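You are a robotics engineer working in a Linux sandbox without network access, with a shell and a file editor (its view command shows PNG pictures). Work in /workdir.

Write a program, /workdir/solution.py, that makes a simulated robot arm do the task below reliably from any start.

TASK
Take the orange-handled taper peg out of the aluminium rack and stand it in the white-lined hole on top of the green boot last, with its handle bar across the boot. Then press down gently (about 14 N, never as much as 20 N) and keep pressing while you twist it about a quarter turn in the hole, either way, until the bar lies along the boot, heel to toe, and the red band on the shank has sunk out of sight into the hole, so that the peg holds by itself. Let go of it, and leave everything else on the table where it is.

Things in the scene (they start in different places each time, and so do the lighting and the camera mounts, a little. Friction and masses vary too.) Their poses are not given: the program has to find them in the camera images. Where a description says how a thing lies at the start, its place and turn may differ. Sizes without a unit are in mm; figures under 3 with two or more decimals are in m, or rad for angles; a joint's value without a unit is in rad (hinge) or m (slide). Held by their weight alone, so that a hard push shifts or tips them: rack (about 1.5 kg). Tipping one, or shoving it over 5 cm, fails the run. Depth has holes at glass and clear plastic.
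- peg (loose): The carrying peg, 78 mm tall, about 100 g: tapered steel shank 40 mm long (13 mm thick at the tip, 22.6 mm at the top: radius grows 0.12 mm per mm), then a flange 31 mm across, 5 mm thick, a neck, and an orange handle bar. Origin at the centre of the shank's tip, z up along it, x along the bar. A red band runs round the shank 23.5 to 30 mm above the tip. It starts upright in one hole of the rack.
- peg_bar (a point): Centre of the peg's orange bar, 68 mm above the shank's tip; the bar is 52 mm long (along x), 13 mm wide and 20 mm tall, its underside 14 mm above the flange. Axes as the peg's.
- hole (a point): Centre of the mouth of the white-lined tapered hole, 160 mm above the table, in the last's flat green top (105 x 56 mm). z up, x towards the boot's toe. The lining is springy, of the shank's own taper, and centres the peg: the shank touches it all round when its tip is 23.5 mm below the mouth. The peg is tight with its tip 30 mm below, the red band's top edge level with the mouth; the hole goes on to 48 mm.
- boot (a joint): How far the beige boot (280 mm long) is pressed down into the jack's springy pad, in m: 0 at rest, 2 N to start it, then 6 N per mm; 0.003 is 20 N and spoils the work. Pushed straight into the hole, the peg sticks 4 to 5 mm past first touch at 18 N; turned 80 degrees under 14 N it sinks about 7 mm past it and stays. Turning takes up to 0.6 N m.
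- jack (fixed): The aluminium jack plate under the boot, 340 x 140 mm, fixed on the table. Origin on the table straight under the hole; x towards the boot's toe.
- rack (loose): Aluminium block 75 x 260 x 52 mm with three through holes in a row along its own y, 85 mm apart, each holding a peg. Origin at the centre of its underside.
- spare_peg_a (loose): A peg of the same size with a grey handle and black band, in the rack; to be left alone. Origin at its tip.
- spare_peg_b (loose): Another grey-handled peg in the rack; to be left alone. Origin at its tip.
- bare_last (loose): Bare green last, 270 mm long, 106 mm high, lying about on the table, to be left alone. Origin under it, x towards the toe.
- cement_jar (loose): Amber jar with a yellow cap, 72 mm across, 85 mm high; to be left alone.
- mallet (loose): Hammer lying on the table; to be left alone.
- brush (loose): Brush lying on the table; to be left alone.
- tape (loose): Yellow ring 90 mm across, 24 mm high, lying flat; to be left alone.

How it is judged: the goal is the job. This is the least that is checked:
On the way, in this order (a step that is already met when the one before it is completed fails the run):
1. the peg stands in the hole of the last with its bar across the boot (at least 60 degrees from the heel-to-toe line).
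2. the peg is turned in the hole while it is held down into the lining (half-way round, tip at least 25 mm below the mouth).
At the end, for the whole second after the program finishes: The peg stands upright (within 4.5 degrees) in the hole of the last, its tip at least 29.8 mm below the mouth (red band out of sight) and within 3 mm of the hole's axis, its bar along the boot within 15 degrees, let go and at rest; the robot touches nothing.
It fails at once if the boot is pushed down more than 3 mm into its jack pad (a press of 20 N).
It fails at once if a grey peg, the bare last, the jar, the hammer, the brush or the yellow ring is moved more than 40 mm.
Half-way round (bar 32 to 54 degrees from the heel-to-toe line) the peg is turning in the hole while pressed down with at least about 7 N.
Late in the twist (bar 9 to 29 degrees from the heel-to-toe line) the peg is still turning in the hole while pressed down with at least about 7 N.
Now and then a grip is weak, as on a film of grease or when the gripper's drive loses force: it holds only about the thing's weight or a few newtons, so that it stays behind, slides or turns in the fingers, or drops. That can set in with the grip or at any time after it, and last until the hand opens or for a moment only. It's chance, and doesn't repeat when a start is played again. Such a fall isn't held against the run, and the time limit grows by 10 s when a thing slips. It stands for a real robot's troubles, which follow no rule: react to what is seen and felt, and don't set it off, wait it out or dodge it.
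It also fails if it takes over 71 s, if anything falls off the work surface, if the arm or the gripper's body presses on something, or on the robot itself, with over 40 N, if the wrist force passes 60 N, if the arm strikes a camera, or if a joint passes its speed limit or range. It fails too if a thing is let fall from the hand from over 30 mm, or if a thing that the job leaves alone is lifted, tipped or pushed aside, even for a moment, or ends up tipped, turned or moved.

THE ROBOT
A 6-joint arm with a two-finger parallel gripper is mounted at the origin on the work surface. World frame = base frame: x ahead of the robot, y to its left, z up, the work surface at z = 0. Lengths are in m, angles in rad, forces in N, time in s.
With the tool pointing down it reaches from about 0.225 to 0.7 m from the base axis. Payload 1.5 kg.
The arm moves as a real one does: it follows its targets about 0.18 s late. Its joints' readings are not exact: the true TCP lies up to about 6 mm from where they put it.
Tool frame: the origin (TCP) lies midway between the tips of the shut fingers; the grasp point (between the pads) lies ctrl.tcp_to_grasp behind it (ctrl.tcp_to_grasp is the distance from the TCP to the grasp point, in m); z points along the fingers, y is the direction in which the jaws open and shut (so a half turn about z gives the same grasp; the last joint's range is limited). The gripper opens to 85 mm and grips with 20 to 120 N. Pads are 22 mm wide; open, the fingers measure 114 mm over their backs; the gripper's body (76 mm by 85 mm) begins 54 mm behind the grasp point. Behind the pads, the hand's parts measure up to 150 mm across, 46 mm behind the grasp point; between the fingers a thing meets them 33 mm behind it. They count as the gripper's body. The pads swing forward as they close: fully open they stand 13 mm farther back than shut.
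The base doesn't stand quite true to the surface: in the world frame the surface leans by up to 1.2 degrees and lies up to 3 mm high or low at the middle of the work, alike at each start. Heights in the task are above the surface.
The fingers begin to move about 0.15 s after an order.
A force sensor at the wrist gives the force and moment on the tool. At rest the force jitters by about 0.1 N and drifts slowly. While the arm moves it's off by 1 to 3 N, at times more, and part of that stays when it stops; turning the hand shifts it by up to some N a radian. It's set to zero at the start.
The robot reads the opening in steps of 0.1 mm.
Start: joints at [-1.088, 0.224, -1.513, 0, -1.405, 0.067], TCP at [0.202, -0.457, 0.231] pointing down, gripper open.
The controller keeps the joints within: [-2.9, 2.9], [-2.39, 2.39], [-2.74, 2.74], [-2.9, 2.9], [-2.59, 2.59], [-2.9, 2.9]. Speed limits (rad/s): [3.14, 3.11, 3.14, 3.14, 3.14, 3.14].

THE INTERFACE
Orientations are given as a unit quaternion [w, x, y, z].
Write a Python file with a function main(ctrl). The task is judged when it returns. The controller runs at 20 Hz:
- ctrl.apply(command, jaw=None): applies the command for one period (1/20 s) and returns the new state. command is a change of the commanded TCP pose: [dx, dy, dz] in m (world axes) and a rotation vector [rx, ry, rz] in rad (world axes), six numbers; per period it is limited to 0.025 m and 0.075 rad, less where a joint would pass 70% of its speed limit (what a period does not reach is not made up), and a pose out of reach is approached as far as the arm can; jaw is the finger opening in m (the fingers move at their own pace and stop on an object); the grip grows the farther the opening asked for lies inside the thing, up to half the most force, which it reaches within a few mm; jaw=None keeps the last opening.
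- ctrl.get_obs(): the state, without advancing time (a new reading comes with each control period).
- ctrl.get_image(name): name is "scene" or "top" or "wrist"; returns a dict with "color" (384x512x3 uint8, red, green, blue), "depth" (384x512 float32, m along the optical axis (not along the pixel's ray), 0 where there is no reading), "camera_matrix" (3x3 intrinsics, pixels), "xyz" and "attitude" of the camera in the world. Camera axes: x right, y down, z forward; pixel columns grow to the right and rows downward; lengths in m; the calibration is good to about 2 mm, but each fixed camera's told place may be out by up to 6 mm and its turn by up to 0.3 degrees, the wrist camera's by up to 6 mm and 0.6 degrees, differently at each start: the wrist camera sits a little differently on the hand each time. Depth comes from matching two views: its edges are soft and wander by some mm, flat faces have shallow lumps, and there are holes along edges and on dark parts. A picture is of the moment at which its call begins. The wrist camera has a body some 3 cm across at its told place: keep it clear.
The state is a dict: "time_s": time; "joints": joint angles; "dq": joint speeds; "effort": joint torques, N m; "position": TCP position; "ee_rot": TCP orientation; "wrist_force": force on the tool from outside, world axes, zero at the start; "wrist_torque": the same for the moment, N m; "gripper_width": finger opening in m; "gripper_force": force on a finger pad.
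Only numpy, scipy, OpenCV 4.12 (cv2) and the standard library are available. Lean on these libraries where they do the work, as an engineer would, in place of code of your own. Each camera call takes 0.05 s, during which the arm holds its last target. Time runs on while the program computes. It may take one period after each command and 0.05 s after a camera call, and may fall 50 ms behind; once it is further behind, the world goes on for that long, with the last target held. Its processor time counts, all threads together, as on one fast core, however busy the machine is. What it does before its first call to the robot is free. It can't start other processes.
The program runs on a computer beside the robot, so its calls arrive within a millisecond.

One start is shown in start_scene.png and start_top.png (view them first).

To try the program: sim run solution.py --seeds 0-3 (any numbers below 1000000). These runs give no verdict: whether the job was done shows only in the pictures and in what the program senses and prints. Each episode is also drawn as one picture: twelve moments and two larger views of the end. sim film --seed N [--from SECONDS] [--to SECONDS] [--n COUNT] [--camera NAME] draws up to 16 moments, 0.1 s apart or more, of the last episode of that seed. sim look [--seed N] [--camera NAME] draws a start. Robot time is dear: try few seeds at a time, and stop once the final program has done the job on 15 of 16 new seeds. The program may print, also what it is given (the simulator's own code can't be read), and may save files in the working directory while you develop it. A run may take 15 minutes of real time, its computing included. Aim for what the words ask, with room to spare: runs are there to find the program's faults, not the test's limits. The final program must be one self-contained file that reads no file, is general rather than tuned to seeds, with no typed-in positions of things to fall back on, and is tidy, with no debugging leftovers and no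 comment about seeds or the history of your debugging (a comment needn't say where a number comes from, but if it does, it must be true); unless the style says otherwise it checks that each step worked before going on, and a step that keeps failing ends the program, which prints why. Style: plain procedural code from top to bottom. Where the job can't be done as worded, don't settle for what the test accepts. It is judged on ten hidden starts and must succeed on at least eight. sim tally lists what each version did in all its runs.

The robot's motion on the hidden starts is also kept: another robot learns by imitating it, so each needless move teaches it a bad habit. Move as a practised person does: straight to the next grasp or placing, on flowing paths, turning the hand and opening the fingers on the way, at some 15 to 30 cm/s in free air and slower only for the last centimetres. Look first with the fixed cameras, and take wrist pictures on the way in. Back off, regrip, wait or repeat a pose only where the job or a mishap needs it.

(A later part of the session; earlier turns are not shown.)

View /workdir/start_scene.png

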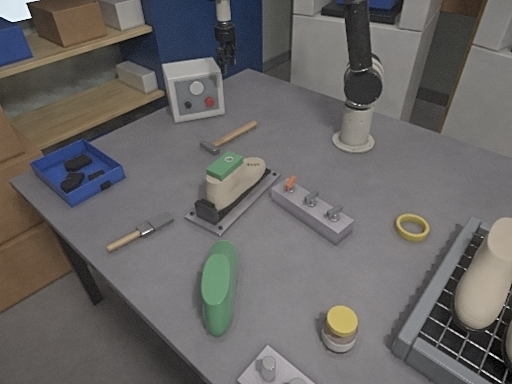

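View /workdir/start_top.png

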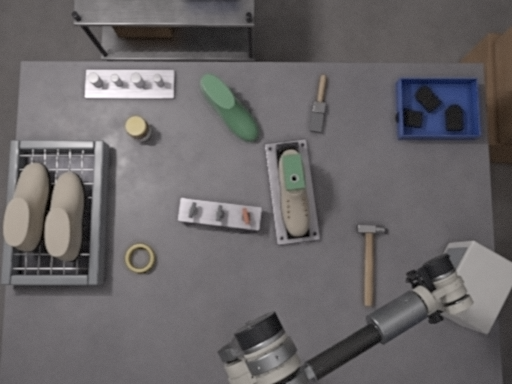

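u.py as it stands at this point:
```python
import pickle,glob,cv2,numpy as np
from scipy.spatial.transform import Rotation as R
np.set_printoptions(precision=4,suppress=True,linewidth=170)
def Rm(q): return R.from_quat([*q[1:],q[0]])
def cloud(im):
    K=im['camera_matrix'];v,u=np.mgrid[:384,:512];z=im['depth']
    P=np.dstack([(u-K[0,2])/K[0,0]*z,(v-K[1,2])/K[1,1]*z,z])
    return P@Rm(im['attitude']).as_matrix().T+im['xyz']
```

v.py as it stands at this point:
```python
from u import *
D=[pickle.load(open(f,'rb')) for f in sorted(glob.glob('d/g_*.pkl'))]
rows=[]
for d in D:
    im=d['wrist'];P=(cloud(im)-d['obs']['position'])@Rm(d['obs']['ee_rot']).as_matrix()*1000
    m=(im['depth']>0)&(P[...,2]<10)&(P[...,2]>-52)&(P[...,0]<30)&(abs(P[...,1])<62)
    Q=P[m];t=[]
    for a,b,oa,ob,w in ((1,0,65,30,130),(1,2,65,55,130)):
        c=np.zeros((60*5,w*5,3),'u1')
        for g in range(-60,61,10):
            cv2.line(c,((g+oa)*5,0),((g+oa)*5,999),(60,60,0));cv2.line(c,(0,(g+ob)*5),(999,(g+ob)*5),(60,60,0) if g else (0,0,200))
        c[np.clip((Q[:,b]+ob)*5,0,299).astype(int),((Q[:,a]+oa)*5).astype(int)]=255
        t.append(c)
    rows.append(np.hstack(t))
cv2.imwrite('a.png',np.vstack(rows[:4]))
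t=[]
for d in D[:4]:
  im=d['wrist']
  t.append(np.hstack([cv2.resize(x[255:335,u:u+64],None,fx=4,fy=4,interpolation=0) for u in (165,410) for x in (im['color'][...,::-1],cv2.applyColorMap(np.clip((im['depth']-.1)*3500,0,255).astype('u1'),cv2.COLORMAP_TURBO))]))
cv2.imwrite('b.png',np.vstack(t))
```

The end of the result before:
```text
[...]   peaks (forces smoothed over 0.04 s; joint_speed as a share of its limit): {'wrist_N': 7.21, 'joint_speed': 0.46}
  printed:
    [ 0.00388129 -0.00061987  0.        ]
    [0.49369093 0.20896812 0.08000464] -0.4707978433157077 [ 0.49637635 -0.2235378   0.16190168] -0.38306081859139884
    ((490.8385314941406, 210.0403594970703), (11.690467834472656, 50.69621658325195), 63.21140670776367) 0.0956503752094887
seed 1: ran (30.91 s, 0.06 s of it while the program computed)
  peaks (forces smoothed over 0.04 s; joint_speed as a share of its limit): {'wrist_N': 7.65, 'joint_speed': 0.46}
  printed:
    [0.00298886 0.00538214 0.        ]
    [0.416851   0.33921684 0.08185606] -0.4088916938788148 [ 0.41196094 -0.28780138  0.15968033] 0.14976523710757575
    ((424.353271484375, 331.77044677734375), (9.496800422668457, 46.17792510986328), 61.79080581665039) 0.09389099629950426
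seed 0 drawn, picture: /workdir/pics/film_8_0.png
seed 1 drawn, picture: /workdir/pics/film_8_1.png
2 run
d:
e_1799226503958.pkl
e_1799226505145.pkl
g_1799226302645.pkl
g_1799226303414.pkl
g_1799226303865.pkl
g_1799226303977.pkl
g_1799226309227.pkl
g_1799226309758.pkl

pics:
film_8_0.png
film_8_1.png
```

```bash
cd /workdir; cat > v.py <<'E'
from u import *
D=[pickle.load(open(f,'rb')) for f in sorted(glob.glob('d/e_*.pkl'))]
for k,d in enumerate(D):
    w=[i for i in d['ims'] if i['tag']]
    cv2.imwrite('ab'[k]+'.png',np.vstack([np.hstack([i['color'][...,::-1] for i in w[j:j+3]]) for j in (1,4,7,10,13)]))
    for o in d['log'][::6]: print('%5.2f'%o['time_s'],o['position']*1000,np.round((o['cmd']-o['position'])*1000,1),'j6 %.2f'%o['joints'][5],np.round(o['wrist_force'],2),np.round(o['wrist_torque'],3),'%.1f %.0f'%(o['gripper_width']*1000,o['gripper_force']))
E
python3 v.py
```

View /workdir/a.png

```text
Traceback (most recent call last):
  File "/workdir/v.py", line 5, in <module>
    cv2.imwrite('ab'[k]+'.png',np.vstack([np.hstack([i['color'][...,::-1] for i in w[j:j+3]]) for j in (1,4,7,10,13)]))
                               ~~~~~~~~~^^^^^^^^^^^^^^^^^^^^^^^^^^^^^^^^^^^^^^^^^^^^^^^^^^^^^^^^^^^^^^^^^^^^^^^^^^^^^^
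ValueError: all the input array dimensions except for the concatenation axis must match exactly, but along dimension 1, the array at index 0 has size 1536 and the array at index 4 has size 1024
```

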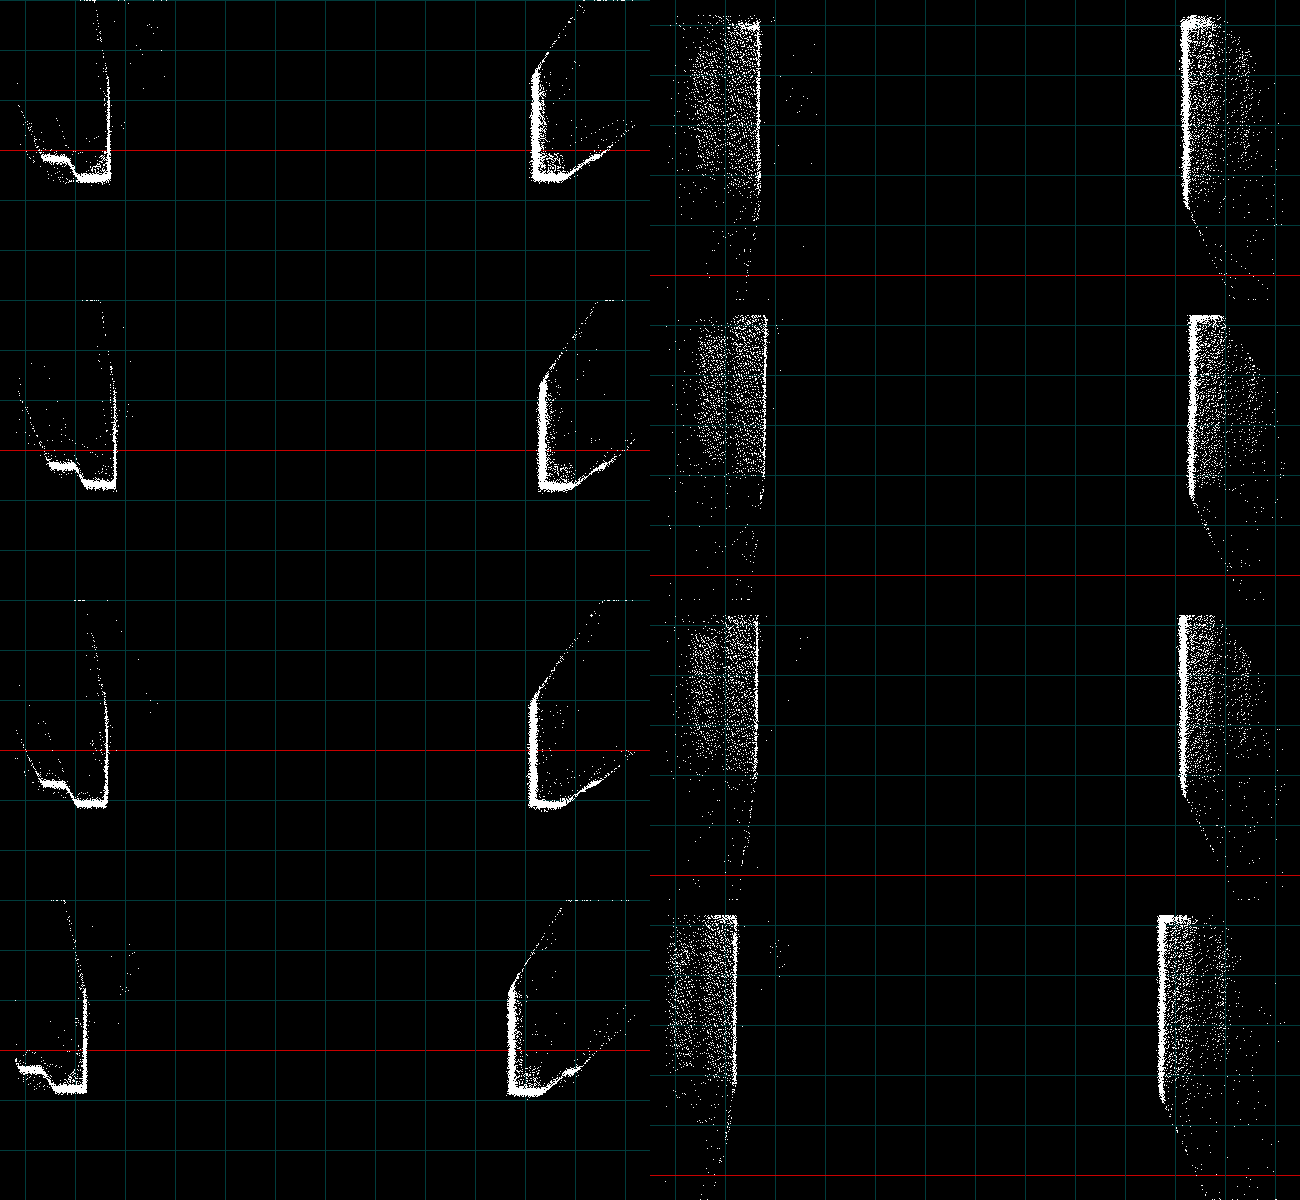

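```bash
cd /workdir; sed -i 's/(1,4,7,10,13)/(0,3,6,9,12)/' v.py; python3 v.py
```

View /workdir/a.png

```text
 0.15 [ 201.8473 -457.155   230.7109] [0.2 0.7 0. ] j6 0.07 [ 0.03  0.   -0.  ] [-0.015  0.01  -0.012] 85.4 0
 0.45 [ 203.4277 -447.8313  231.5424] [ 6.5 20.7 -0.5] j6 0.07 [-0.43 -0.07  0.12] [-0.037  0.024  0.002] 59.0 0
 0.75 [ 216.7594 -401.5027  232.1063] [11.  40.3 -0.3] j6 0.10 [ 0.35  0.25 -1.25] [-0.027  0.013 -0.007] 40.0 0
 1.10 [ 239.4893 -320.8413  233.4207] [13.4 52.7 -0.5] j6 0.18 [-0.45 -0.26 -0.19] [-0.04   0.012  0.019] 40.0 0
 1.40 [ 268.3024 -223.7007  234.6435] [14.4 66.1 -0.4] j6 0.34 [ 1.38  0.84 -0.36] [ 0.012 -0.004  0.022] 40.0 0
 1.75 [ 300.0543 -107.8159  236.034 ] [14.7 68.7 -0.4] j6 0.59 [ 0.58  1.19 -0.56] [-0.011 -0.013  0.03 ] 40.0 0
 2.10 [329.4874  22.1189 236.74  ] [16.8 55.7  0.2] j6 0.87 [ 1.3   1.88 -0.17] [0.034 0.    0.054] 40.0 0
 2.40 [356.6172 121.233  239.0141] [18.2 62.4 -0.8] j6 1.03 [1.91 1.47 0.94] [0.025 0.004 0.027] 40.0 0
 2.75 [383.918  222.8105 240.2816] [13.9 45.9 -1.1] j6 1.12 [1.56 1.89 0.89] [0.007 0.    0.049] 40.0 0
 3.05 [404.0762 293.5228 241.5889] [ 8.5 30.  -1.8] j6 1.15 [ 1.78  2.25 -0.48] [ 0.011 -0.014  0.063] 40.0 0
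 3.35 [414.2504 332.5148 241.5946] [ 2.6  6.7 -2.4] j6 1.15 [ 1.33  2.92 -0.15] [ 0.045 -0.022  0.055] 40.0 0
 3.65 [417.6388 339.7255 233.2957] [ -0.8  -0.5 -24.3] j6 1.15 [2.04 3.26 0.45] [ 0.034 -0.026  0.045] 40.0 0
 4.00 [417.0467 338.9721 186.1343] [ -0.2   0.2 -25.1] j6 1.15 [ 1.63  3.2  -0.07] [0.018 0.003 0.06 ] 40.0 0
 4.35 [417.0834 339.0562 144.2082] [ -0.2   0.2 -13.4] j6 1.15 [1.89 3.09 0.23] [ 0.02  -0.022  0.054] 40.0 0
 4.65 [416.9893 338.9721 131.1913] [-0.1  0.2 -1.2] j6 1.15 [1.86 2.81 0.22] [ 0.045 -0.022  0.057] 40.0 0
 4.95 [417.0552 339.0307 130.8636] [-0.2  0.2 -0.9] j6 1.15 [1.78 2.95 0.25] [ 0.018 -0.019  0.047] 40.0 0
 5.30 [417.0718 339.0486 129.1217] [ 0.6 -0.7 -6.1] j6 1.16 [1.69 2.93 0.45] [ 0.014 -0.027  0.06 ] 40.0 0
 5.60 [417.2184 339.1115 115.3022] [  2.9  -3.2 -12.5] j6 1.17 [ 1.22  3.67 -0.02] [0.051 0.016 0.054] 40.0 0
 5.90 [421.0485 334.944   93.2714] [  1.8  -1.6 -12.6] j6 1.19 [1.35 3.2  0.  ] [ 0.02  -0.006  0.048] 40.0 0
 6.20 [423.7282 332.0693  74.3892] [ 0.6 -0.3 -6.2] j6 1.20 [1.34 3.11 0.12] [ 0.023 -0.014  0.054] 40.0 0
 6.50 [424.5662 331.4591  68.778 ] [-0.2  0.3 -0.9] j6 1.21 [1.69 2.66 0.1 ] [ 0.036 -0.033  0.053] 40.0 0
 6.85 [424.5865 331.4448  68.5579] [-0.2  0.3 -0.7] j6 1.21 [1.76 2.83 0.16] [ 0.011 -0.02   0.05 ] 40.0 0
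 7.15 [424.6467 331.463   68.5992] [-0.3  0.3 -0.7] j6 1.21 [0.58 1.91 9.59] [-0.14   0.243  0.044] 12.1 44
 7.45 [424.6858 331.493   68.6393] [-0.3  0.3 -0.7] j6 1.21 [1.64 2.83 7.66] [ 0.099 -0.014  0.039] 11.8 62
 7.75 [424.686  331.4938  68.6383] [-0.3  0.3 -0.7] j6 1.21 [1.57 2.75 7.74] [ 0.097 -0.021  0.054] 11.8 62
 8.10 [424.6847 331.4922  68.6421] [-0.3  0.3 14.2] j6 1.21 [1.75 2.98 7.5 ] [ 0.105 -0.013  0.038] 11.8 62
 8.40 [423.3967 330.3463  98.6978] [ 1.   1.4 30.8] j6 1.21 [ 2.27  2.77 -0.7 ] [ 0.048 -0.019  0.048] 11.8 61
 8.70 [424.15   330.9838 153.2099] [ 0.2  0.8 35.8] j6 1.21 [ 1.83  2.54 -1.6 ] [ 0.03  -0.02   0.046] 11.8 61
 9.00 [424.4918 331.2631 211.7994] [-0.1  0.5 30.3] j6 1.21 [ 1.62  2.35 -1.2 ] [ 0.036 -0.013  0.058] 11.8 61
 9.30 [424.5964 331.3466 255.9152] [-0.2  0.4 13.4] j6 1.21 [ 2.04  3.15 -0.61] [0.003 0.011 0.058] 11.8 61
 9.60 [424.4947 331.2549 269.4534] [-0.1  0.5  0.5] j6 1.21 [ 1.85  2.89 -0.77] [ 0.019 -0.013  0.061] 11.8 61
 9.90 [424.5278 331.2828 270.3593] [-0.2  0.5 -0.4] j6 1.21 [ 1.6   2.7  -0.86] [ 0.018 -0.016  0.036] 11.8 61
10.25 [425.778  329.065  273.1116] [ -1.8 -14.6  -3.1] j6 1.21 [ 2.09  3.41 -0.32] [ 0.074 -0.02   0.05 ] 11.8 61
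10.55 [423.3767 290.94   271.3843] [ -0.6 -35.9  -1.4] j6 1.21 [ 1.66  2.2  -1.38] [ 0.059 -0.033  0.042] 11.8 61
10.85 [422.2646 217.8727 271.7454] [ -1.2 -52.3  -1.7] j6 1.20 [ 0.72  3.3  -0.14] [ 0.044 -0.028  0.042] 11.8 61
11.15 [420.5515 120.3938 271.9852] [ -1.7 -61.3  -2. ] j6 1.16 [ 1.73  1.5  -1.17] [ 0.015 -0.02   0.022] 11.8 61
11.45 [418.4519  11.5231 272.1957] [ -1.8 -63.3  -2.2] j6 1.08 [ 1.    0.29 -1.22] [-0.004 -0.01   0.005] 11.8 61
11.75 [412.8999 -95.6707 271.8956] [  1.7 -58.3  -1.9] j6 0.98 [ 0.15 -0.29 -0.64] [-0.019  0.013  0.008] 11.8 61
12.10 [ 411.6659 -190.532   272.4124] [  1.4 -44.3  -2.4] j6 0.92 [ 0.79  0.59 -2.1 ] [-0.    -0.013  0.001] 11.8 61
12.45 [ 411.1619 -258.8674  272.3897] [  0.9 -22.5  -2.4] j6 0.89 [-0.69 -0.19 -0.51] [ 0.005  0.017 -0.009] 11.8 61
12.80 [ 411.8322 -286.4665  270.4921] [ 0.1 -1.3 -0.5] j6 0.88 [-1.02 -0.55 -0.87] [-0.031  0.008 -0.011] 11.8 61
13.10 [ 412.0924 -287.7462  270.6641] [-0.1 -0.1 -0.7] j6 0.88 [-0.85 -0.35 -0.86] [-0.007  0.007  0.002] 11.8 61
13.40 [ 412.0703 -287.9826  270.5791] [-0.1  0.2 -0.6] j6 0.88 [-0.87 -0.39 -0.77] [-0.008  0.013 -0.018] 11.8 61
13.75 [ 412.0565 -288.0443  270.5681] [-0.1  0.2 -0.6] j6 0.88 [-0.85 -0.33 -0.76] [ 0.01  -0.007 -0.023] 11.8 61
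14.05 [ 412.0512 -288.0525  270.566 ] [-0.1  0.3 -0.6] j6 0.85 [-0.7  -0.42 -0.61] [ 0.007 -0.006 -0.012] 11.8 61
14.35 [ 412.0331 -288.0796  270.5682] [-0.1  0.3 -0.6] j6 0.72 [-0.4  -0.15 -0.67] [-0.018 -0.005  0.018] 11.8 61
14.65 [ 411.9961 -288.1319  270.5672] [-0.   0.3 -0.6] j6 0.51 [ 0.49  0.38 -0.76] [ 0.001 -0.004  0.003] 11.8 61
14.95 [ 411.9442 -288.2066  270.5679] [ 0.   0.4 -0.6] j6 0.25 [ 0.94  1.1  -1.19] [ 0.008 -0.006  0.031] 11.8 61
15.25 [ 411.8845 -288.293   270.5672] [ 0.1  0.5 -0.6] j6 -0.03 [ 1.73  2.68 -1.24] [ 0.024 -0.01   0.081] 11.8 61
15.55 [ 411.9707 -288.1295  270.5243] [-0.   0.3 -0.5] j6 -0.29 [ 1.61  3.94 -0.94] [-0.001 -0.018  0.07 ] 11.8 61
15.85 [ 411.926  -288.1948  270.5244] [ 0.   0.4 -0.5] j6 -0.51 [ 1.59  4.74 -0.75] [ 0.027 -0.041  0.073] 11.8 61
16.15 [ 411.8991 -288.2317  270.5238] [ 0.1  0.4 -0.5] j6 -0.65 [ 1.66  5.23 -0.97] [ 0.029 -0.019  0.084] 11.8 61
16.45 [ 412.0424 -287.989   270.4807] [-0.1  0.2 -0.5] j6 -0.69 [ 1.63  5.46 -0.85] [ 0.043 -0.011  0.089] 11.8 61
16.75 [ 412.0414 -287.9899  270.4814] [-0.1  0.2 -0.5] j6 -0.69 [ 1.41  5.51 -0.7 ] [ 0.022 -0.023  0.089] 11.8 61
17.05 [ 412.0416 -287.988   270.4808] [-0.1  0.2 -0.5] j6 -0.69 [ 1.47  5.45 -0.77] [ 0.038 -0.009  0.085] 11.8 61
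17.40 [ 412.0426 -287.9889  270.4812] [-0.1  0.2 -0.5] j6 -0.69 [ 1.46  5.47 -0.75] [ 0.03  -0.02   0.084] 11.8 61
17.70 [ 412.0414 -287.9889  270.4795] [-0.1  0.2 -0.5] j6 -0.63 [ 1.8   5.77 -1.27] [ 0.019 -0.018  0.08 ] 11.8 61
18.00 [ 412.0419 -287.9891  270.481 ] [-0.1  0.2 -0.5] j6 -0.48 [ 1.78  4.59 -0.77] [ 0.019 -0.006  0.089] 11.8 61
18.30 [ 412.0422 -287.9893  270.4811] [-0.1  0.2 -0.5] j6 -0.25 [ 2.23  3.78 -0.94] [ 0.024 -0.017  0.062] 11.8 61
18.60 [ 412.043  -287.9879  270.4809] [-0.1  0.2 -0.5] j6 0.02 [ 1.47  2.37 -0.87] [ 0.021 -0.018  0.041] 11.8 61
18.90 [ 412.0415 -287.9903  270.4811] [-0.1  0.2 -0.5] j6 0.30 [ 1.12  0.77 -0.48] [-0.004 -0.023  0.02 ] 11.8 61
19.20 [ 412.0423 -287.9895  270.4837] [-0.1  0.2 -0.5] j6 0.56 [ 0.15  0.18 -0.8 ] [-0.005 -0.009  0.008] 11.8 61
19.50 [ 412.0429 -287.9884  270.4817] [-0.1  0.2 -0.5] j6 0.75 [-0.47 -0.08 -0.62] [ 0.003  0.001 -0.007] 11.8 61
19.80 [ 412.043  -287.9872  270.4824] [-0.1  0.2 -0.5] j6 0.86 [-0.63 -0.74 -0.92] [-0.024  0.006 -0.005] 11.8 61
20.10 [ 412.0416 -287.989   270.4793] [-0.1  0.2 -0.5] j6 0.88 [-1.01 -0.53 -1.17] [-0.003  0.011  0.   ] 11.8 61
20.40 [ 411.8531 -288.309   270.5364] [ 0.1  0.5 -0.5] j6 0.88 [-1.06 -0.56 -1.06] [-0.017  0.006 -0.018] 11.8 61
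20.70 [ 411.7727 -288.444   270.5587] [ 0.2  0.6 -0.6] j6 0.88 [-0.84 -0.48 -0.87] [ 0.002 -0.007  0.002] 11.8 61
21.00 [ 411.7528 -288.4794  270.5651] [ 0.2  0.7 -0.6] j6 0.85 [-0.69 -0.1  -0.8 ] [ 0.005 -0.007 -0.014] 11.8 61
21.30 [ 411.7532 -288.4783  270.5658] [ 0.2  0.7 -0.6] j6 0.62 [ 0.41  0.33 -0.71] [-0.005  0.     0.015] 11.8 61
21.60 [ 411.7533 -288.4784  270.5648] [ 0.2  0.7 -0.6] j6 0.21 [ 0.57  1.09 -0.88] [ 0.013 -0.035  0.035] 11.8 61
21.90 [ 411.7531 -288.4787  270.5663] [ 0.2  0.7 -0.6] j6 -0.23 [ 1.05  2.89 -0.62] [ 0.006 -0.023  0.078] 11.8 61
22.20 [ 411.7532 -288.4792  270.5659] [ 0.2  0.7 -0.6] j6 -0.57 [ 1.86  4.8  -0.76] [ 0.022 -0.031  0.093] 11.8 61
22.50 [ 411.7525 -288.4785  270.5649] [ 0.2  0.7 -0.6] j6 -0.67 [ 1.48  5.42 -0.68] [ 0.02  -0.023  0.083] 11.8 61
22.80 [ 411.7529 -288.4788  270.5664] [ 0.2  0.7 -0.6] j6 -0.68 [ 1.53  5.67 -0.69] [ 0.024 -0.025  0.093] 11.8 61
23.10 [ 412.0127 -288.6346  270.9441] [-0.1  0.8 -0.9] j6 -0.68 [ 1.53  5.7  -0.61] [ 0.033 -0.018  0.096] 11.8 61
23.40 [ 412.209  -288.3014  270.885 ] [-0.2  0.5 -0.9] j6 -0.68 [ 1.54  5.48 -0.62] [ 0.052 -0.015  0.09 ] 11.8 61
23.70 [ 412.2549 -288.2234  270.8732] [-0.3  0.4 -0.9] j6 -0.80 [ 1.56  6.16 -1.02] [ 0.051 -0.014  0.107] 11.8 61
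24.00 [ 412.2889 -288.1653  270.8633] [-0.3  0.4 -0.9] j6 -1.11 [ 0.83  7.82 -0.86] [0.036 0.001 0.104] 11.8 61
24.30 [ 412.3105 -288.1291  270.8549] [-0.3  0.3 -0.9] j6 -1.50 [-0.51  7.62 -0.66] [0.037 0.011 0.128] 11.8 61
24.60 [ 411.9956 -287.9351  270.8549] [-0.   0.1 -0.9] j6 -1.89 [-2.92  8.23 -0.97] [ 0.041 -0.006  0.098] 11.8 61
24.90 [ 411.9949 -287.9357  270.8547] [-0.   0.1 -0.9] j6 -2.16 [-3.51  8.16 -1.15] [ 0.037 -0.005  0.096] 11.8 61
25.20 [ 412.003  -287.9398  270.3002] [-0.   0.1 -0.3] j6 -2.25 [-3.92  8.02 -0.56] [0.038 0.012 0.099] 11.8 61
25.50 [ 412.0593 -287.9754  270.6321] [-0.1  0.2 -0.6] j6 -2.25 [-4.23  8.03 -0.81] [0.045 0.018 0.096] 11.8 61
25.80 [ 412.0603 -287.9749  270.6337] [-0.1  0.2 -0.6] j6 -2.25 [-4.17  8.14 -0.75] [0.032 0.009 0.098] 11.8 61
26.10 [ 412.06   -287.9751  270.6321] [-0.1  0.2 -0.6] j6 -2.25 [-4.23  8.11 -0.77] [0.06  0.012 0.105] 11.8 61
26.40 [ 412.0598 -287.9751  270.6336] [-0.1  0.2 -0.6] j6 -2.19 [-4.08  7.93 -1.09] [0.03  0.016 0.11 ] 11.8 61
26.70 [ 412.06   -287.9751  270.6324] [-0.1  0.2 -0.6] j6 -2.03 [-3.72  8.28 -0.73] [0.065 0.019 0.113] 11.8 61
27.00 [ 412.0605 -287.9751  270.6342] [-0.1  0.2 -0.6] j6 -1.80 [-2.19  8.46 -0.46] [ 0.061 -0.001  0.103] 11.8 61
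27.30 [ 412.0596 -287.9748  270.6332] [-0.1  0.2 -0.6] j6 -1.53 [-1.13  7.96 -0.71] [ 0.04  -0.005  0.122] 11.8 61
27.60 [ 412.0606 -287.9747  270.6314] [-0.1  0.2 -0.6] j6 -1.25 [ 0.41  7.5  -0.75] [ 0.04  -0.018  0.11 ] 11.8 61
27.90 [ 412.0592 -287.9757  270.632 ] [-0.1  0.2 -0.6] j6 -1.00 [ 1.01  6.57 -1.07] [ 0.025 -0.008  0.102] 11.8 61
28.20 [ 412.0602 -287.9746  270.6328] [-0.1  0.2 -0.6] j6 -0.80 [ 1.52  6.2  -1.02] [ 0.036 -0.01   0.078] 11.8 61
28.50 [ 412.0613 -287.9737  270.6328] [-0.1  0.2 -0.6] j6 -0.70 [ 1.91  5.35 -0.59] [ 0.029 -0.02   0.084] 11.8 61
28.80 [ 412.0615 -287.9747  270.6337] [-0.1  0.2 -0.6] j6 -0.68 [ 1.61  5.35 -0.92] [ 0.035 -0.002  0.095] 11.8 61
29.10 [ 412.5042 -288.245   270.6342] [-0.5  0.4 -0.6] j6 -0.68 [ 1.73  5.55 -0.93] [ 0.018 -0.006  0.101] 11.8 61
29.40 [ 412.1994 -288.0598  269.9871] [-0.2  0.3  0. ] j6 -0.68 [ 1.54  5.57 -0.92] [ 0.017 -0.023  0.094] 11.8 61
 0.20 [ 201.8473 -457.1559  230.7121] [0.2 0.5 0. ] j6 0.07 [-0.12 -0.02 -0.11] [-0.004  0.01   0.009] 85.4 0
 0.50 [ 204.4939 -449.6849  231.7463] [ 8.3 17.6 -0.7] j6 0.07 [-0.35 -0.47  0.03] [-0.049 -0.007 -0.005] 59.0 0
 0.80 [ 222.4463 -410.3824  232.1213] [14.6 33.5 -0.3] j6 0.10 [-0.9  -0.08 -0.43] [-0.012  0.014 -0.   ] 40.0 0
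 1.15 [ 252.4899 -342.5755  233.3541] [18.6 43.5 -0.4] j6 0.18 [-0.77 -0.5  -0.15] [-0.038  0.057 -0.01 ] 40.0 0
 1.45 [ 290.1026 -261.7047  234.5312] [21.5 55.1 -0.3] j6 0.31 [-1.66 -0.92 -0.28] [-0.01   0.048  0.006] 40.0 0
 1.80 [ 333.2975 -165.1027  235.9876] [21.8 57.7 -0.4] j6 0.48 [-2.8   0.13 -0.46] [-0.011  0.078  0.009] 40.0 0
 2.15 [377.4189 -55.2286 237.0446] [20.5 45.6 -0.1] j6 0.68 [-3.38  0.5  -0.47] [0.014 0.092 0.017] 40.0 0
 2.45 [413.4915  28.0428 238.946 ] [23.2 50.8 -0.8] j6 0.80 [-3.63  0.48 -0.41] [-0.007  0.142  0.027] 40.0 0
 2.80 [450.5773 113.0747 240.2316] [17.3 36.9 -1.1] j6 0.89 [-3.67 -0.74 -0.98] [-0.034  0.15   0.018] 40.0 0
 3.10 [476.2355 171.4583 241.442 ] [11.7 24.4 -1.6] j6 0.92 [-3.84  0.3   0.12] [0.009 0.136 0.032] 40.0 0
 3.40 [490.6126 204.0903 241.4522] [ 3.1  4.9 -2.2] j6 0.93 [-4.83 -0.48  0.14] [0.011 0.168 0.026] 40.0 0
 3.70 [494.8588 209.3427 233.2001] [ -1.2  -0.4 -24.2] j6 0.93 [-4.36 -0.61  0.86] [0.003 0.14  0.03 ] 40.0 0
 4.05 [493.8881 208.7016 186.0603] [ -0.2   0.3 -25.1] j6 0.93 [-4.52 -0.57  0.26] [-0.007  0.145  0.019] 40.0 0
 4.40 [493.9552 208.7407 144.1846] [ -0.3   0.2 -13.4] j6 0.93 [-4.99 -0.41 -0.15] [-0.018  0.153  0.026] 40.0 0
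 4.70 [493.8416 208.6878 131.1892] [-0.2  0.3 -1.2] j6 0.93 [-4.83 -0.57 -0.07] [0.002 0.175 0.027] 40.0 0
 5.00 [493.9204 208.726  130.8618] [-0.2  0.2 -0.9] j6 0.93 [-4.8  -0.56 -0.08] [-0.032  0.165  0.024] 40.0 0
 5.35 [493.8748 208.7042 129.1603] [-0.5  0.4 -5.9] j6 0.93 [-4.6  -0.4   0.29] [-0.     0.17   0.017] 40.0 0
 5.65 [493.0278 209.1641 115.7258] [ -0.6   0.3 -12.1] j6 0.94 [-4.91 -0.58  0.32] [-0.01   0.163  0.026] 40.0 0
 5.95 [492.0023 209.3761  94.2989] [ -0.6   0.4 -12.2] j6 0.94 [-3.99 -0.69  0.11] [-0.014  0.157  0.025] 40.0 0
 6.25 [491.0898 209.6544  75.9603] [-0.2  0.4 -6. ] j6 0.94 [-4.85 -0.73 -0.14] [-0.009  0.161  0.017] 40.0 0
 6.55 [490.9696 209.8302  70.5023] [-0.1  0.2 -0.9] j6 0.94 [-4.65 -0.65  0.06] [-0.011  0.171  0.023] 40.0 0
 6.90 [490.9549 209.8314  70.2804] [-0.1  0.2 -0.6] j6 0.94 [-4.76 -0.54  0.24] [-0.014  0.15   0.019] 40.0 0
 7.20 [491.107  209.6273  70.3546] [-0.3  0.4 -0.7] j6 0.94 [-6.66 -1.56  9.42] [-0.066  0.526  0.058] 12.1 44
 7.50 [491.1813 209.6517  70.4026] [-0.3  0.4 -0.8] j6 0.94 [-4.6   0.36  6.97] [0.253 0.158 0.037] 11.8 62
 7.80 [491.18   209.6506  70.402 ] [-0.3  0.4 -0.8] j6 0.94 [-4.54  0.52  6.95] [0.222 0.151 0.04 ] 11.8 62
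 8.15 [491.1794 209.6501  70.4037] [-0.3  0.4 14.1] j6 0.94 [-4.42  0.62  6.72] [0.231 0.134 0.033] 11.8 62
 8.45 [489.696  208.8701 100.2912] [ 1.1  1.2 30.4] j6 0.94 [-5.06 -0.58 -0.87] [0.002 0.147 0.024] 11.8 61
 8.75 [490.5627 209.2795 154.3069] [ 0.3  0.8 35.4] j6 0.94 [-3.81 -0.34 -1.1 ] [-0.006  0.137  0.03 ] 11.8 61
 9.05 [490.9485 209.4519 212.3793] [-0.1  0.6 30. ] j6 0.94 [-5.2  -1.13 -0.89] [-0.005  0.16   0.019] 11.8 61
 9.35 [491.0714 209.5047 256.1241] [-0.2  0.5 13.2] j6 0.94 [-4.1  -0.61 -1.06] [-0.009  0.139  0.032] 11.8 61
 9.65 [490.9508 209.4438 269.4894] [-0.1  0.6  0.5] j6 0.94 [-4.58 -0.96 -0.98] [-0.033  0.156  0.026] 11.8 61
 9.95 [490.9903 209.4631 270.3754] [-0.2  0.6 -0.4] j6 0.94 [-4.6  -0.87 -0.92] [-0.02   0.153  0.01 ] 11.8 61
10.30 [491.0558 209.3681 271.7809] [ -0.1 -11.5  -1.8] j6 0.94 [-4.66 -0.29 -1.1 ] [0.034 0.18  0.044] 11.8 61
10.60 [490.3927 182.0984 271.5725] [  1.1 -25.8  -1.6] j6 0.99 [-3.7  -0.37 -0.98] [0.003 0.141 0.029] 11.8 61
10.90 [491.8796 129.8626 271.1564] [  0.4 -36.1  -1.2] j6 1.07 [-2.15 -0.15 -1.33] [0.04  0.084 0.031] 11.8 61
11.20 [492.7739  61.6624 271.3117] [  0.5 -42.5  -1.3] j6 1.17 [-2.22  1.25 -1.65] [0.046 0.053 0.009] 11.8 61
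11.50 [493.2594 -14.6802 271.4193] [  1.  -43.7  -1.4] j6 1.28 [ 0.64 -0.23 -2.66] [-0.007 -0.062 -0.006] 11.8 61
11.80 [492.809 -90.037 271.858] [  2.4 -39.8  -1.9] j6 1.38 [ 1.89 -0.68 -0.78] [-0.014 -0.081  0.008] 11.8 61
12.15 [ 494.4192 -156.7007  272.0129] [  1.5 -29.8  -2. ] j6 1.48 [ 4.26 -1.77 -1.28] [-0.066 -0.134 -0.005] 11.8 61
12.50 [ 495.8065 -203.7251  271.2354] [  0.5 -15.3  -1.2] j6 1.56 [ 4.14 -1.79 -1.12] [-0.078 -0.148 -0.007] 11.8 61
12.85 [ 496.4173 -222.6872  270.438 ] [-0.  -0.9 -0.4] j6 1.59 [ 4.34 -2.77 -0.95] [-0.089 -0.163  0.015] 11.8 61
13.15 [ 496.5169 -223.5183  270.6052] [-0.1 -0.  -0.6] j6 1.59 [ 4.64 -2.85 -0.98] [-0.082 -0.162  0.015] 11.8 61
13.45 [ 496.4951 -223.6925  270.5631] [-0.1  0.2 -0.6] j6 1.59 [ 4.29 -2.78 -0.88] [-0.092 -0.163  0.01 ] 11.8 61
13.80 [ 496.4859 -223.7379  270.5583] [-0.1  0.2 -0.6] j6 1.59 [ 4.29 -2.86 -0.98] [-0.093 -0.163  0.002] 11.8 61
14.10 [ 496.4867 -223.7392  270.5592] [-0.1  0.2 -0.6] j6 1.56 [ 4.04 -2.33 -0.61] [-0.088 -0.155  0.009] 11.8 61
14.40 [ 496.4868 -223.7401  270.5591] [-0.1  0.2 -0.6] j6 1.44 [ 3.99 -2.45 -1.07] [-0.056 -0.127 -0.01 ] 11.8 61
14.70 [ 496.4858 -223.7396  270.5573] [-0.1  0.2 -0.6] j6 1.23 [ 2.64 -0.85 -1.33] [-0.032 -0.094 -0.002] 11.8 61
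15.00 [ 496.4867 -223.7395  270.5594] [-0.1  0.2 -0.6] j6 0.97 [ 0.74 -0.26 -1.29] [-0.006 -0.037 -0.002] 11.8 61
15.30 [ 496.4862 -223.7386  270.5579] [-0.1  0.2 -0.6] j6 0.69 [-0.95  0.17 -1.17] [0.012 0.016 0.007] 11.8 61
15.60 [ 496.4864 -223.7395  270.5586] [-0.1  0.2 -0.6] j6 0.42 [-2.21 -0.08 -0.86] [0.011 0.109 0.012] 11.8 61
15.90 [ 496.4851 -223.7393  270.5581] [-0.1  0.2 -0.6] j6 0.20 [-3.86  0.   -1.12] [0.005 0.15  0.044] 11.8 61
16.20 [ 496.4862 -223.7401  270.5595] [-0.1  0.2 -0.6] j6 0.06 [-4.8 -0.9 -1.2] [-0.034  0.165  0.032] 11.8 61
16.50 [ 496.3725 -223.9474  270.5178] [ 0.   0.4 -0.5] j6 0.02 [-4.99 -0.66 -1.03] [-0.027  0.175  0.037] 11.8 61
16.80 [ 496.3847 -223.9122  270.5106] [-0.   0.4 -0.5] j6 0.02 [-5.02 -0.73 -0.96] [-0.022  0.179  0.034] 11.8 61
17.10 [ 496.3852 -223.9111  270.5112] [-0.   0.4 -0.5] j6 0.02 [-4.99 -0.66 -1.02] [-0.019  0.149  0.05 ] 11.8 61
17.45 [ 496.3854 -223.913   270.5126] [-0.   0.4 -0.5] j6 0.02 [-5.09 -0.71 -0.98] [-0.028  0.169  0.039] 11.8 61
17.75 [ 496.7637 -224.0559  270.5131] [-0.4  0.5 -0.5] j6 0.08 [-5.06 -0.39 -1.05] [-0.015  0.158  0.025] 11.8 61
18.05 [ 496.7634 -224.0562  270.511 ] [-0.4  0.5 -0.5] j6 0.24 [-3.83 -0.05 -0.71] [0.015 0.121 0.037] 11.8 61
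18.35 [ 496.7635 -224.0553  270.5109] [-0.4  0.5 -0.5] j6 0.47 [-2.14  0.15 -0.7 ] [-0.006  0.049  0.019] 11.8 61
18.65 [ 496.7624 -224.0556  270.5114] [-0.4  0.5 -0.5] j6 0.74 [-0.71  0.61 -1.39] [0.027 0.018 0.001] 11.8 61
18.95 [ 496.7643 -224.0559  270.5119] [-0.4  0.5 -0.5] j6 1.02 [ 1.53  0.02 -1.34] [-0.014 -0.053 -0.011] 11.8 61
19.25 [ 496.7626 -224.0544  270.5106] [-0.4  0.5 -0.5] j6 1.27 [ 2.32 -1.05 -0.9 ] [-0.037 -0.116  0.004] 11.8 61
19.55 [ 496.7648 -224.0546  270.512 ] [-0.4  0.5 -0.5] j6 1.47 [ 3.97 -1.93 -1.18] [-0.056 -0.149  0.013] 11.8 61
19.85 [ 496.7635 -224.055   270.5119] [-0.4  0.5 -0.5] j6 1.57 [ 4.07 -2.76 -1.21] [-0.089 -0.155 -0.002] 11.8 61
20.15 [ 496.7619 -224.0563  270.5113] [-0.4  0.5 -0.5] j6 1.59 [ 4.44 -2.62 -0.83] [-0.087 -0.15   0.026] 11.8 61
20.45 [ 496.7632 -224.056   270.5118] [-0.4  0.5 -0.5] j6 1.59 [ 4.38 -2.55 -0.89] [-0.08  -0.15   0.026] 11.8 61
20.75 [ 496.7649 -224.0544  270.5116] [-0.4  0.5 -0.5] j6 1.59 [ 4.46 -2.56 -0.88] [-0.081 -0.149 -0.001] 11.8 61
21.05 [ 496.7086 -224.203   270.5347] [-0.3  0.7 -0.5] j6 1.57 [ 3.97 -2.63 -0.94] [-0.094 -0.15   0.004] 11.8 61
21.35 [ 496.6634 -224.325   270.5547] [-0.3  0.8 -0.6] j6 1.33 [ 3.29 -1.54 -0.59] [-0.053 -0.105 -0.011] 11.8 61
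21.65 [ 496.6633 -224.3246  270.554 ] [-0.3  0.8 -0.6] j6 0.92 [ 0.66  0.79 -0.9 ] [ 0.003 -0.031  0.01 ] 11.8 61
21.95 [ 496.6634 -224.3234  270.5557] [-0.3  0.8 -0.6] j6 0.48 [-2.08  0.74 -0.96] [0.027 0.09  0.025] 11.8 61
22.25 [ 496.6635 -224.3243  270.5541] [-0.3  0.8 -0.6] j6 0.15 [-4.86 -0.43 -0.83] [-0.015  0.159  0.04 ] 11.8 61
22.55 [ 496.6645 -224.3243  270.5551] [-0.3  0.8 -0.6] j6 0.04 [-4.93 -0.7  -1.14] [-0.015  0.156  0.044] 11.8 61
22.85 [ 496.234  -224.1627  270.5012] [ 0.1  0.6 -0.5] j6 0.04 [-4.79 -0.53 -1.03] [-0.031  0.142  0.036] 11.8 61
23.15 [ 496.2318 -224.1607  270.6831] [ 0.1  0.6 -0.7] j6 0.04 [-4.88 -0.6  -1.02] [-0.037  0.17   0.024] 11.8 61
23.45 [ 496.2307 -224.1598  270.6791] [ 0.1  0.6 -0.7] j6 0.03 [-5.08 -0.62 -0.89] [-0.022  0.154  0.04 ] 11.8 61
23.75 [ 496.2304 -224.161   270.6815] [ 0.1  0.6 -0.7] j6 -0.09 [-5.97 -0.96 -0.92] [-0.038  0.188  0.046] 11.8 61
24.05 [ 496.232  -224.1607  270.6817] [ 0.1  0.6 -0.7] j6 -0.39 [-7.42 -2.28 -1.43] [-0.106  0.226  0.052] 11.8 61
24.35 [ 496.2314 -224.1607  270.6794] [ 0.1  0.6 -0.7] j6 -0.79 [-7.97 -5.39 -0.36] [-0.175  0.245  0.096] 11.8 61
24.65 [ 496.2314 -224.1604  270.6813] [ 0.1  0.6 -0.7] j6 -1.18 [-8.5  -7.76 -0.77] [-0.257  0.292  0.113] 11.8 61
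24.95 [ 496.2316 -224.1606  270.6809] [ 0.1  0.6 -0.7] j6 -1.45 [-7.3  -9.59 -1.11] [-0.327  0.255  0.135] 11.8 61
25.25 [ 496.3646 -223.8022  270.6246] [ 0.   0.3 -0.6] j6 -1.53 [ -6.95 -10.41  -1.  ] [-0.329  0.232  0.117] 11.8 61
25.55 [ 496.0617 -223.4604  270.5929] [ 0.3 -0.1 -0.6] j6 -1.54 [ -6.97 -10.37  -0.94] [-0.342  0.225  0.131] 11.8 61
25.85 [ 496.0848 -223.4025  270.5851] [ 0.3 -0.1 -0.6] j6 -1.54 [ -6.96 -10.28  -0.88] [-0.357  0.231  0.121] 11.8 61
26.15 [ 496.088  -223.3884  270.5805] [ 0.3 -0.1 -0.6] j6 -1.54 [ -6.98 -10.32  -0.85] [-0.368  0.228  0.127] 11.8 61
26.45 [ 496.5436 -223.5534  271.2069] [-0.2  0.  -1.2] j6 -1.48 [ -7.23 -10.15  -1.  ] [-0.336  0.234  0.112] 11.8 61
26.75 [ 496.5436 -223.5536  271.2077] [-0.2  0.  -1.2] j6 -1.32 [-7.64 -9.42 -1.17] [-0.298  0.242  0.115] 11.8 61
27.05 [ 496.5419 -223.5536  271.2055] [-0.2  0.  -1.2] j6 -1.09 [-8.18 -7.67 -1.02] [-0.257  0.266  0.103] 11.8 61
27.35 [ 496.5426 -223.5532  271.2068] [-0.2  0.  -1.2] j6 -0.82 [-8.13 -5.26 -1.23] [-0.192  0.27   0.088] 11.8 61
27.65 [ 496.5426 -223.554   271.2073] [-0.2  0.  -1.2] j6 -0.54 [-7.79 -3.84 -0.8 ] [-0.134  0.247  0.096] 11.8 61
27.95 [ 496.5421 -223.5521  271.2058] [-0.2  0.  -1.2] j6 -0.29 [-6.81 -2.74 -0.79] [-0.091  0.231  0.067] 11.8 61
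28.25 [ 496.5424 -223.5536  271.2067] [-0.2  0.  -1.2] j6 -0.09 [-5.9  -1.39 -1.26] [-0.034  0.194  0.028] 11.8 61
28.55 [ 496.5429 -223.5534  271.2065] [-0.2  0.  -1.2] j6 0.02 [-5.09 -1.06 -1.16] [-0.039  0.18   0.04 ] 11.8 61
28.85 [ 496.5432 -223.5531  271.2068] [-0.2  0.  -1.2] j6 0.03 [-4.77 -0.53 -1.03] [-0.031  0.162  0.026] 11.8 61
29.15 [ 496.5414 -223.5531  271.2059] [-0.2  0.  -1.2] j6 0.04 [-4.81 -0.6  -1.  ] [-0.023  0.159  0.022] 11.8 61
29.45 [ 496.5419 -223.5531  271.2071] [-0.2  0.  -1.2] j6 0.04 [-4.94 -0.49 -0.99] [-0.001  0.191  0.041] 11.8 61
```

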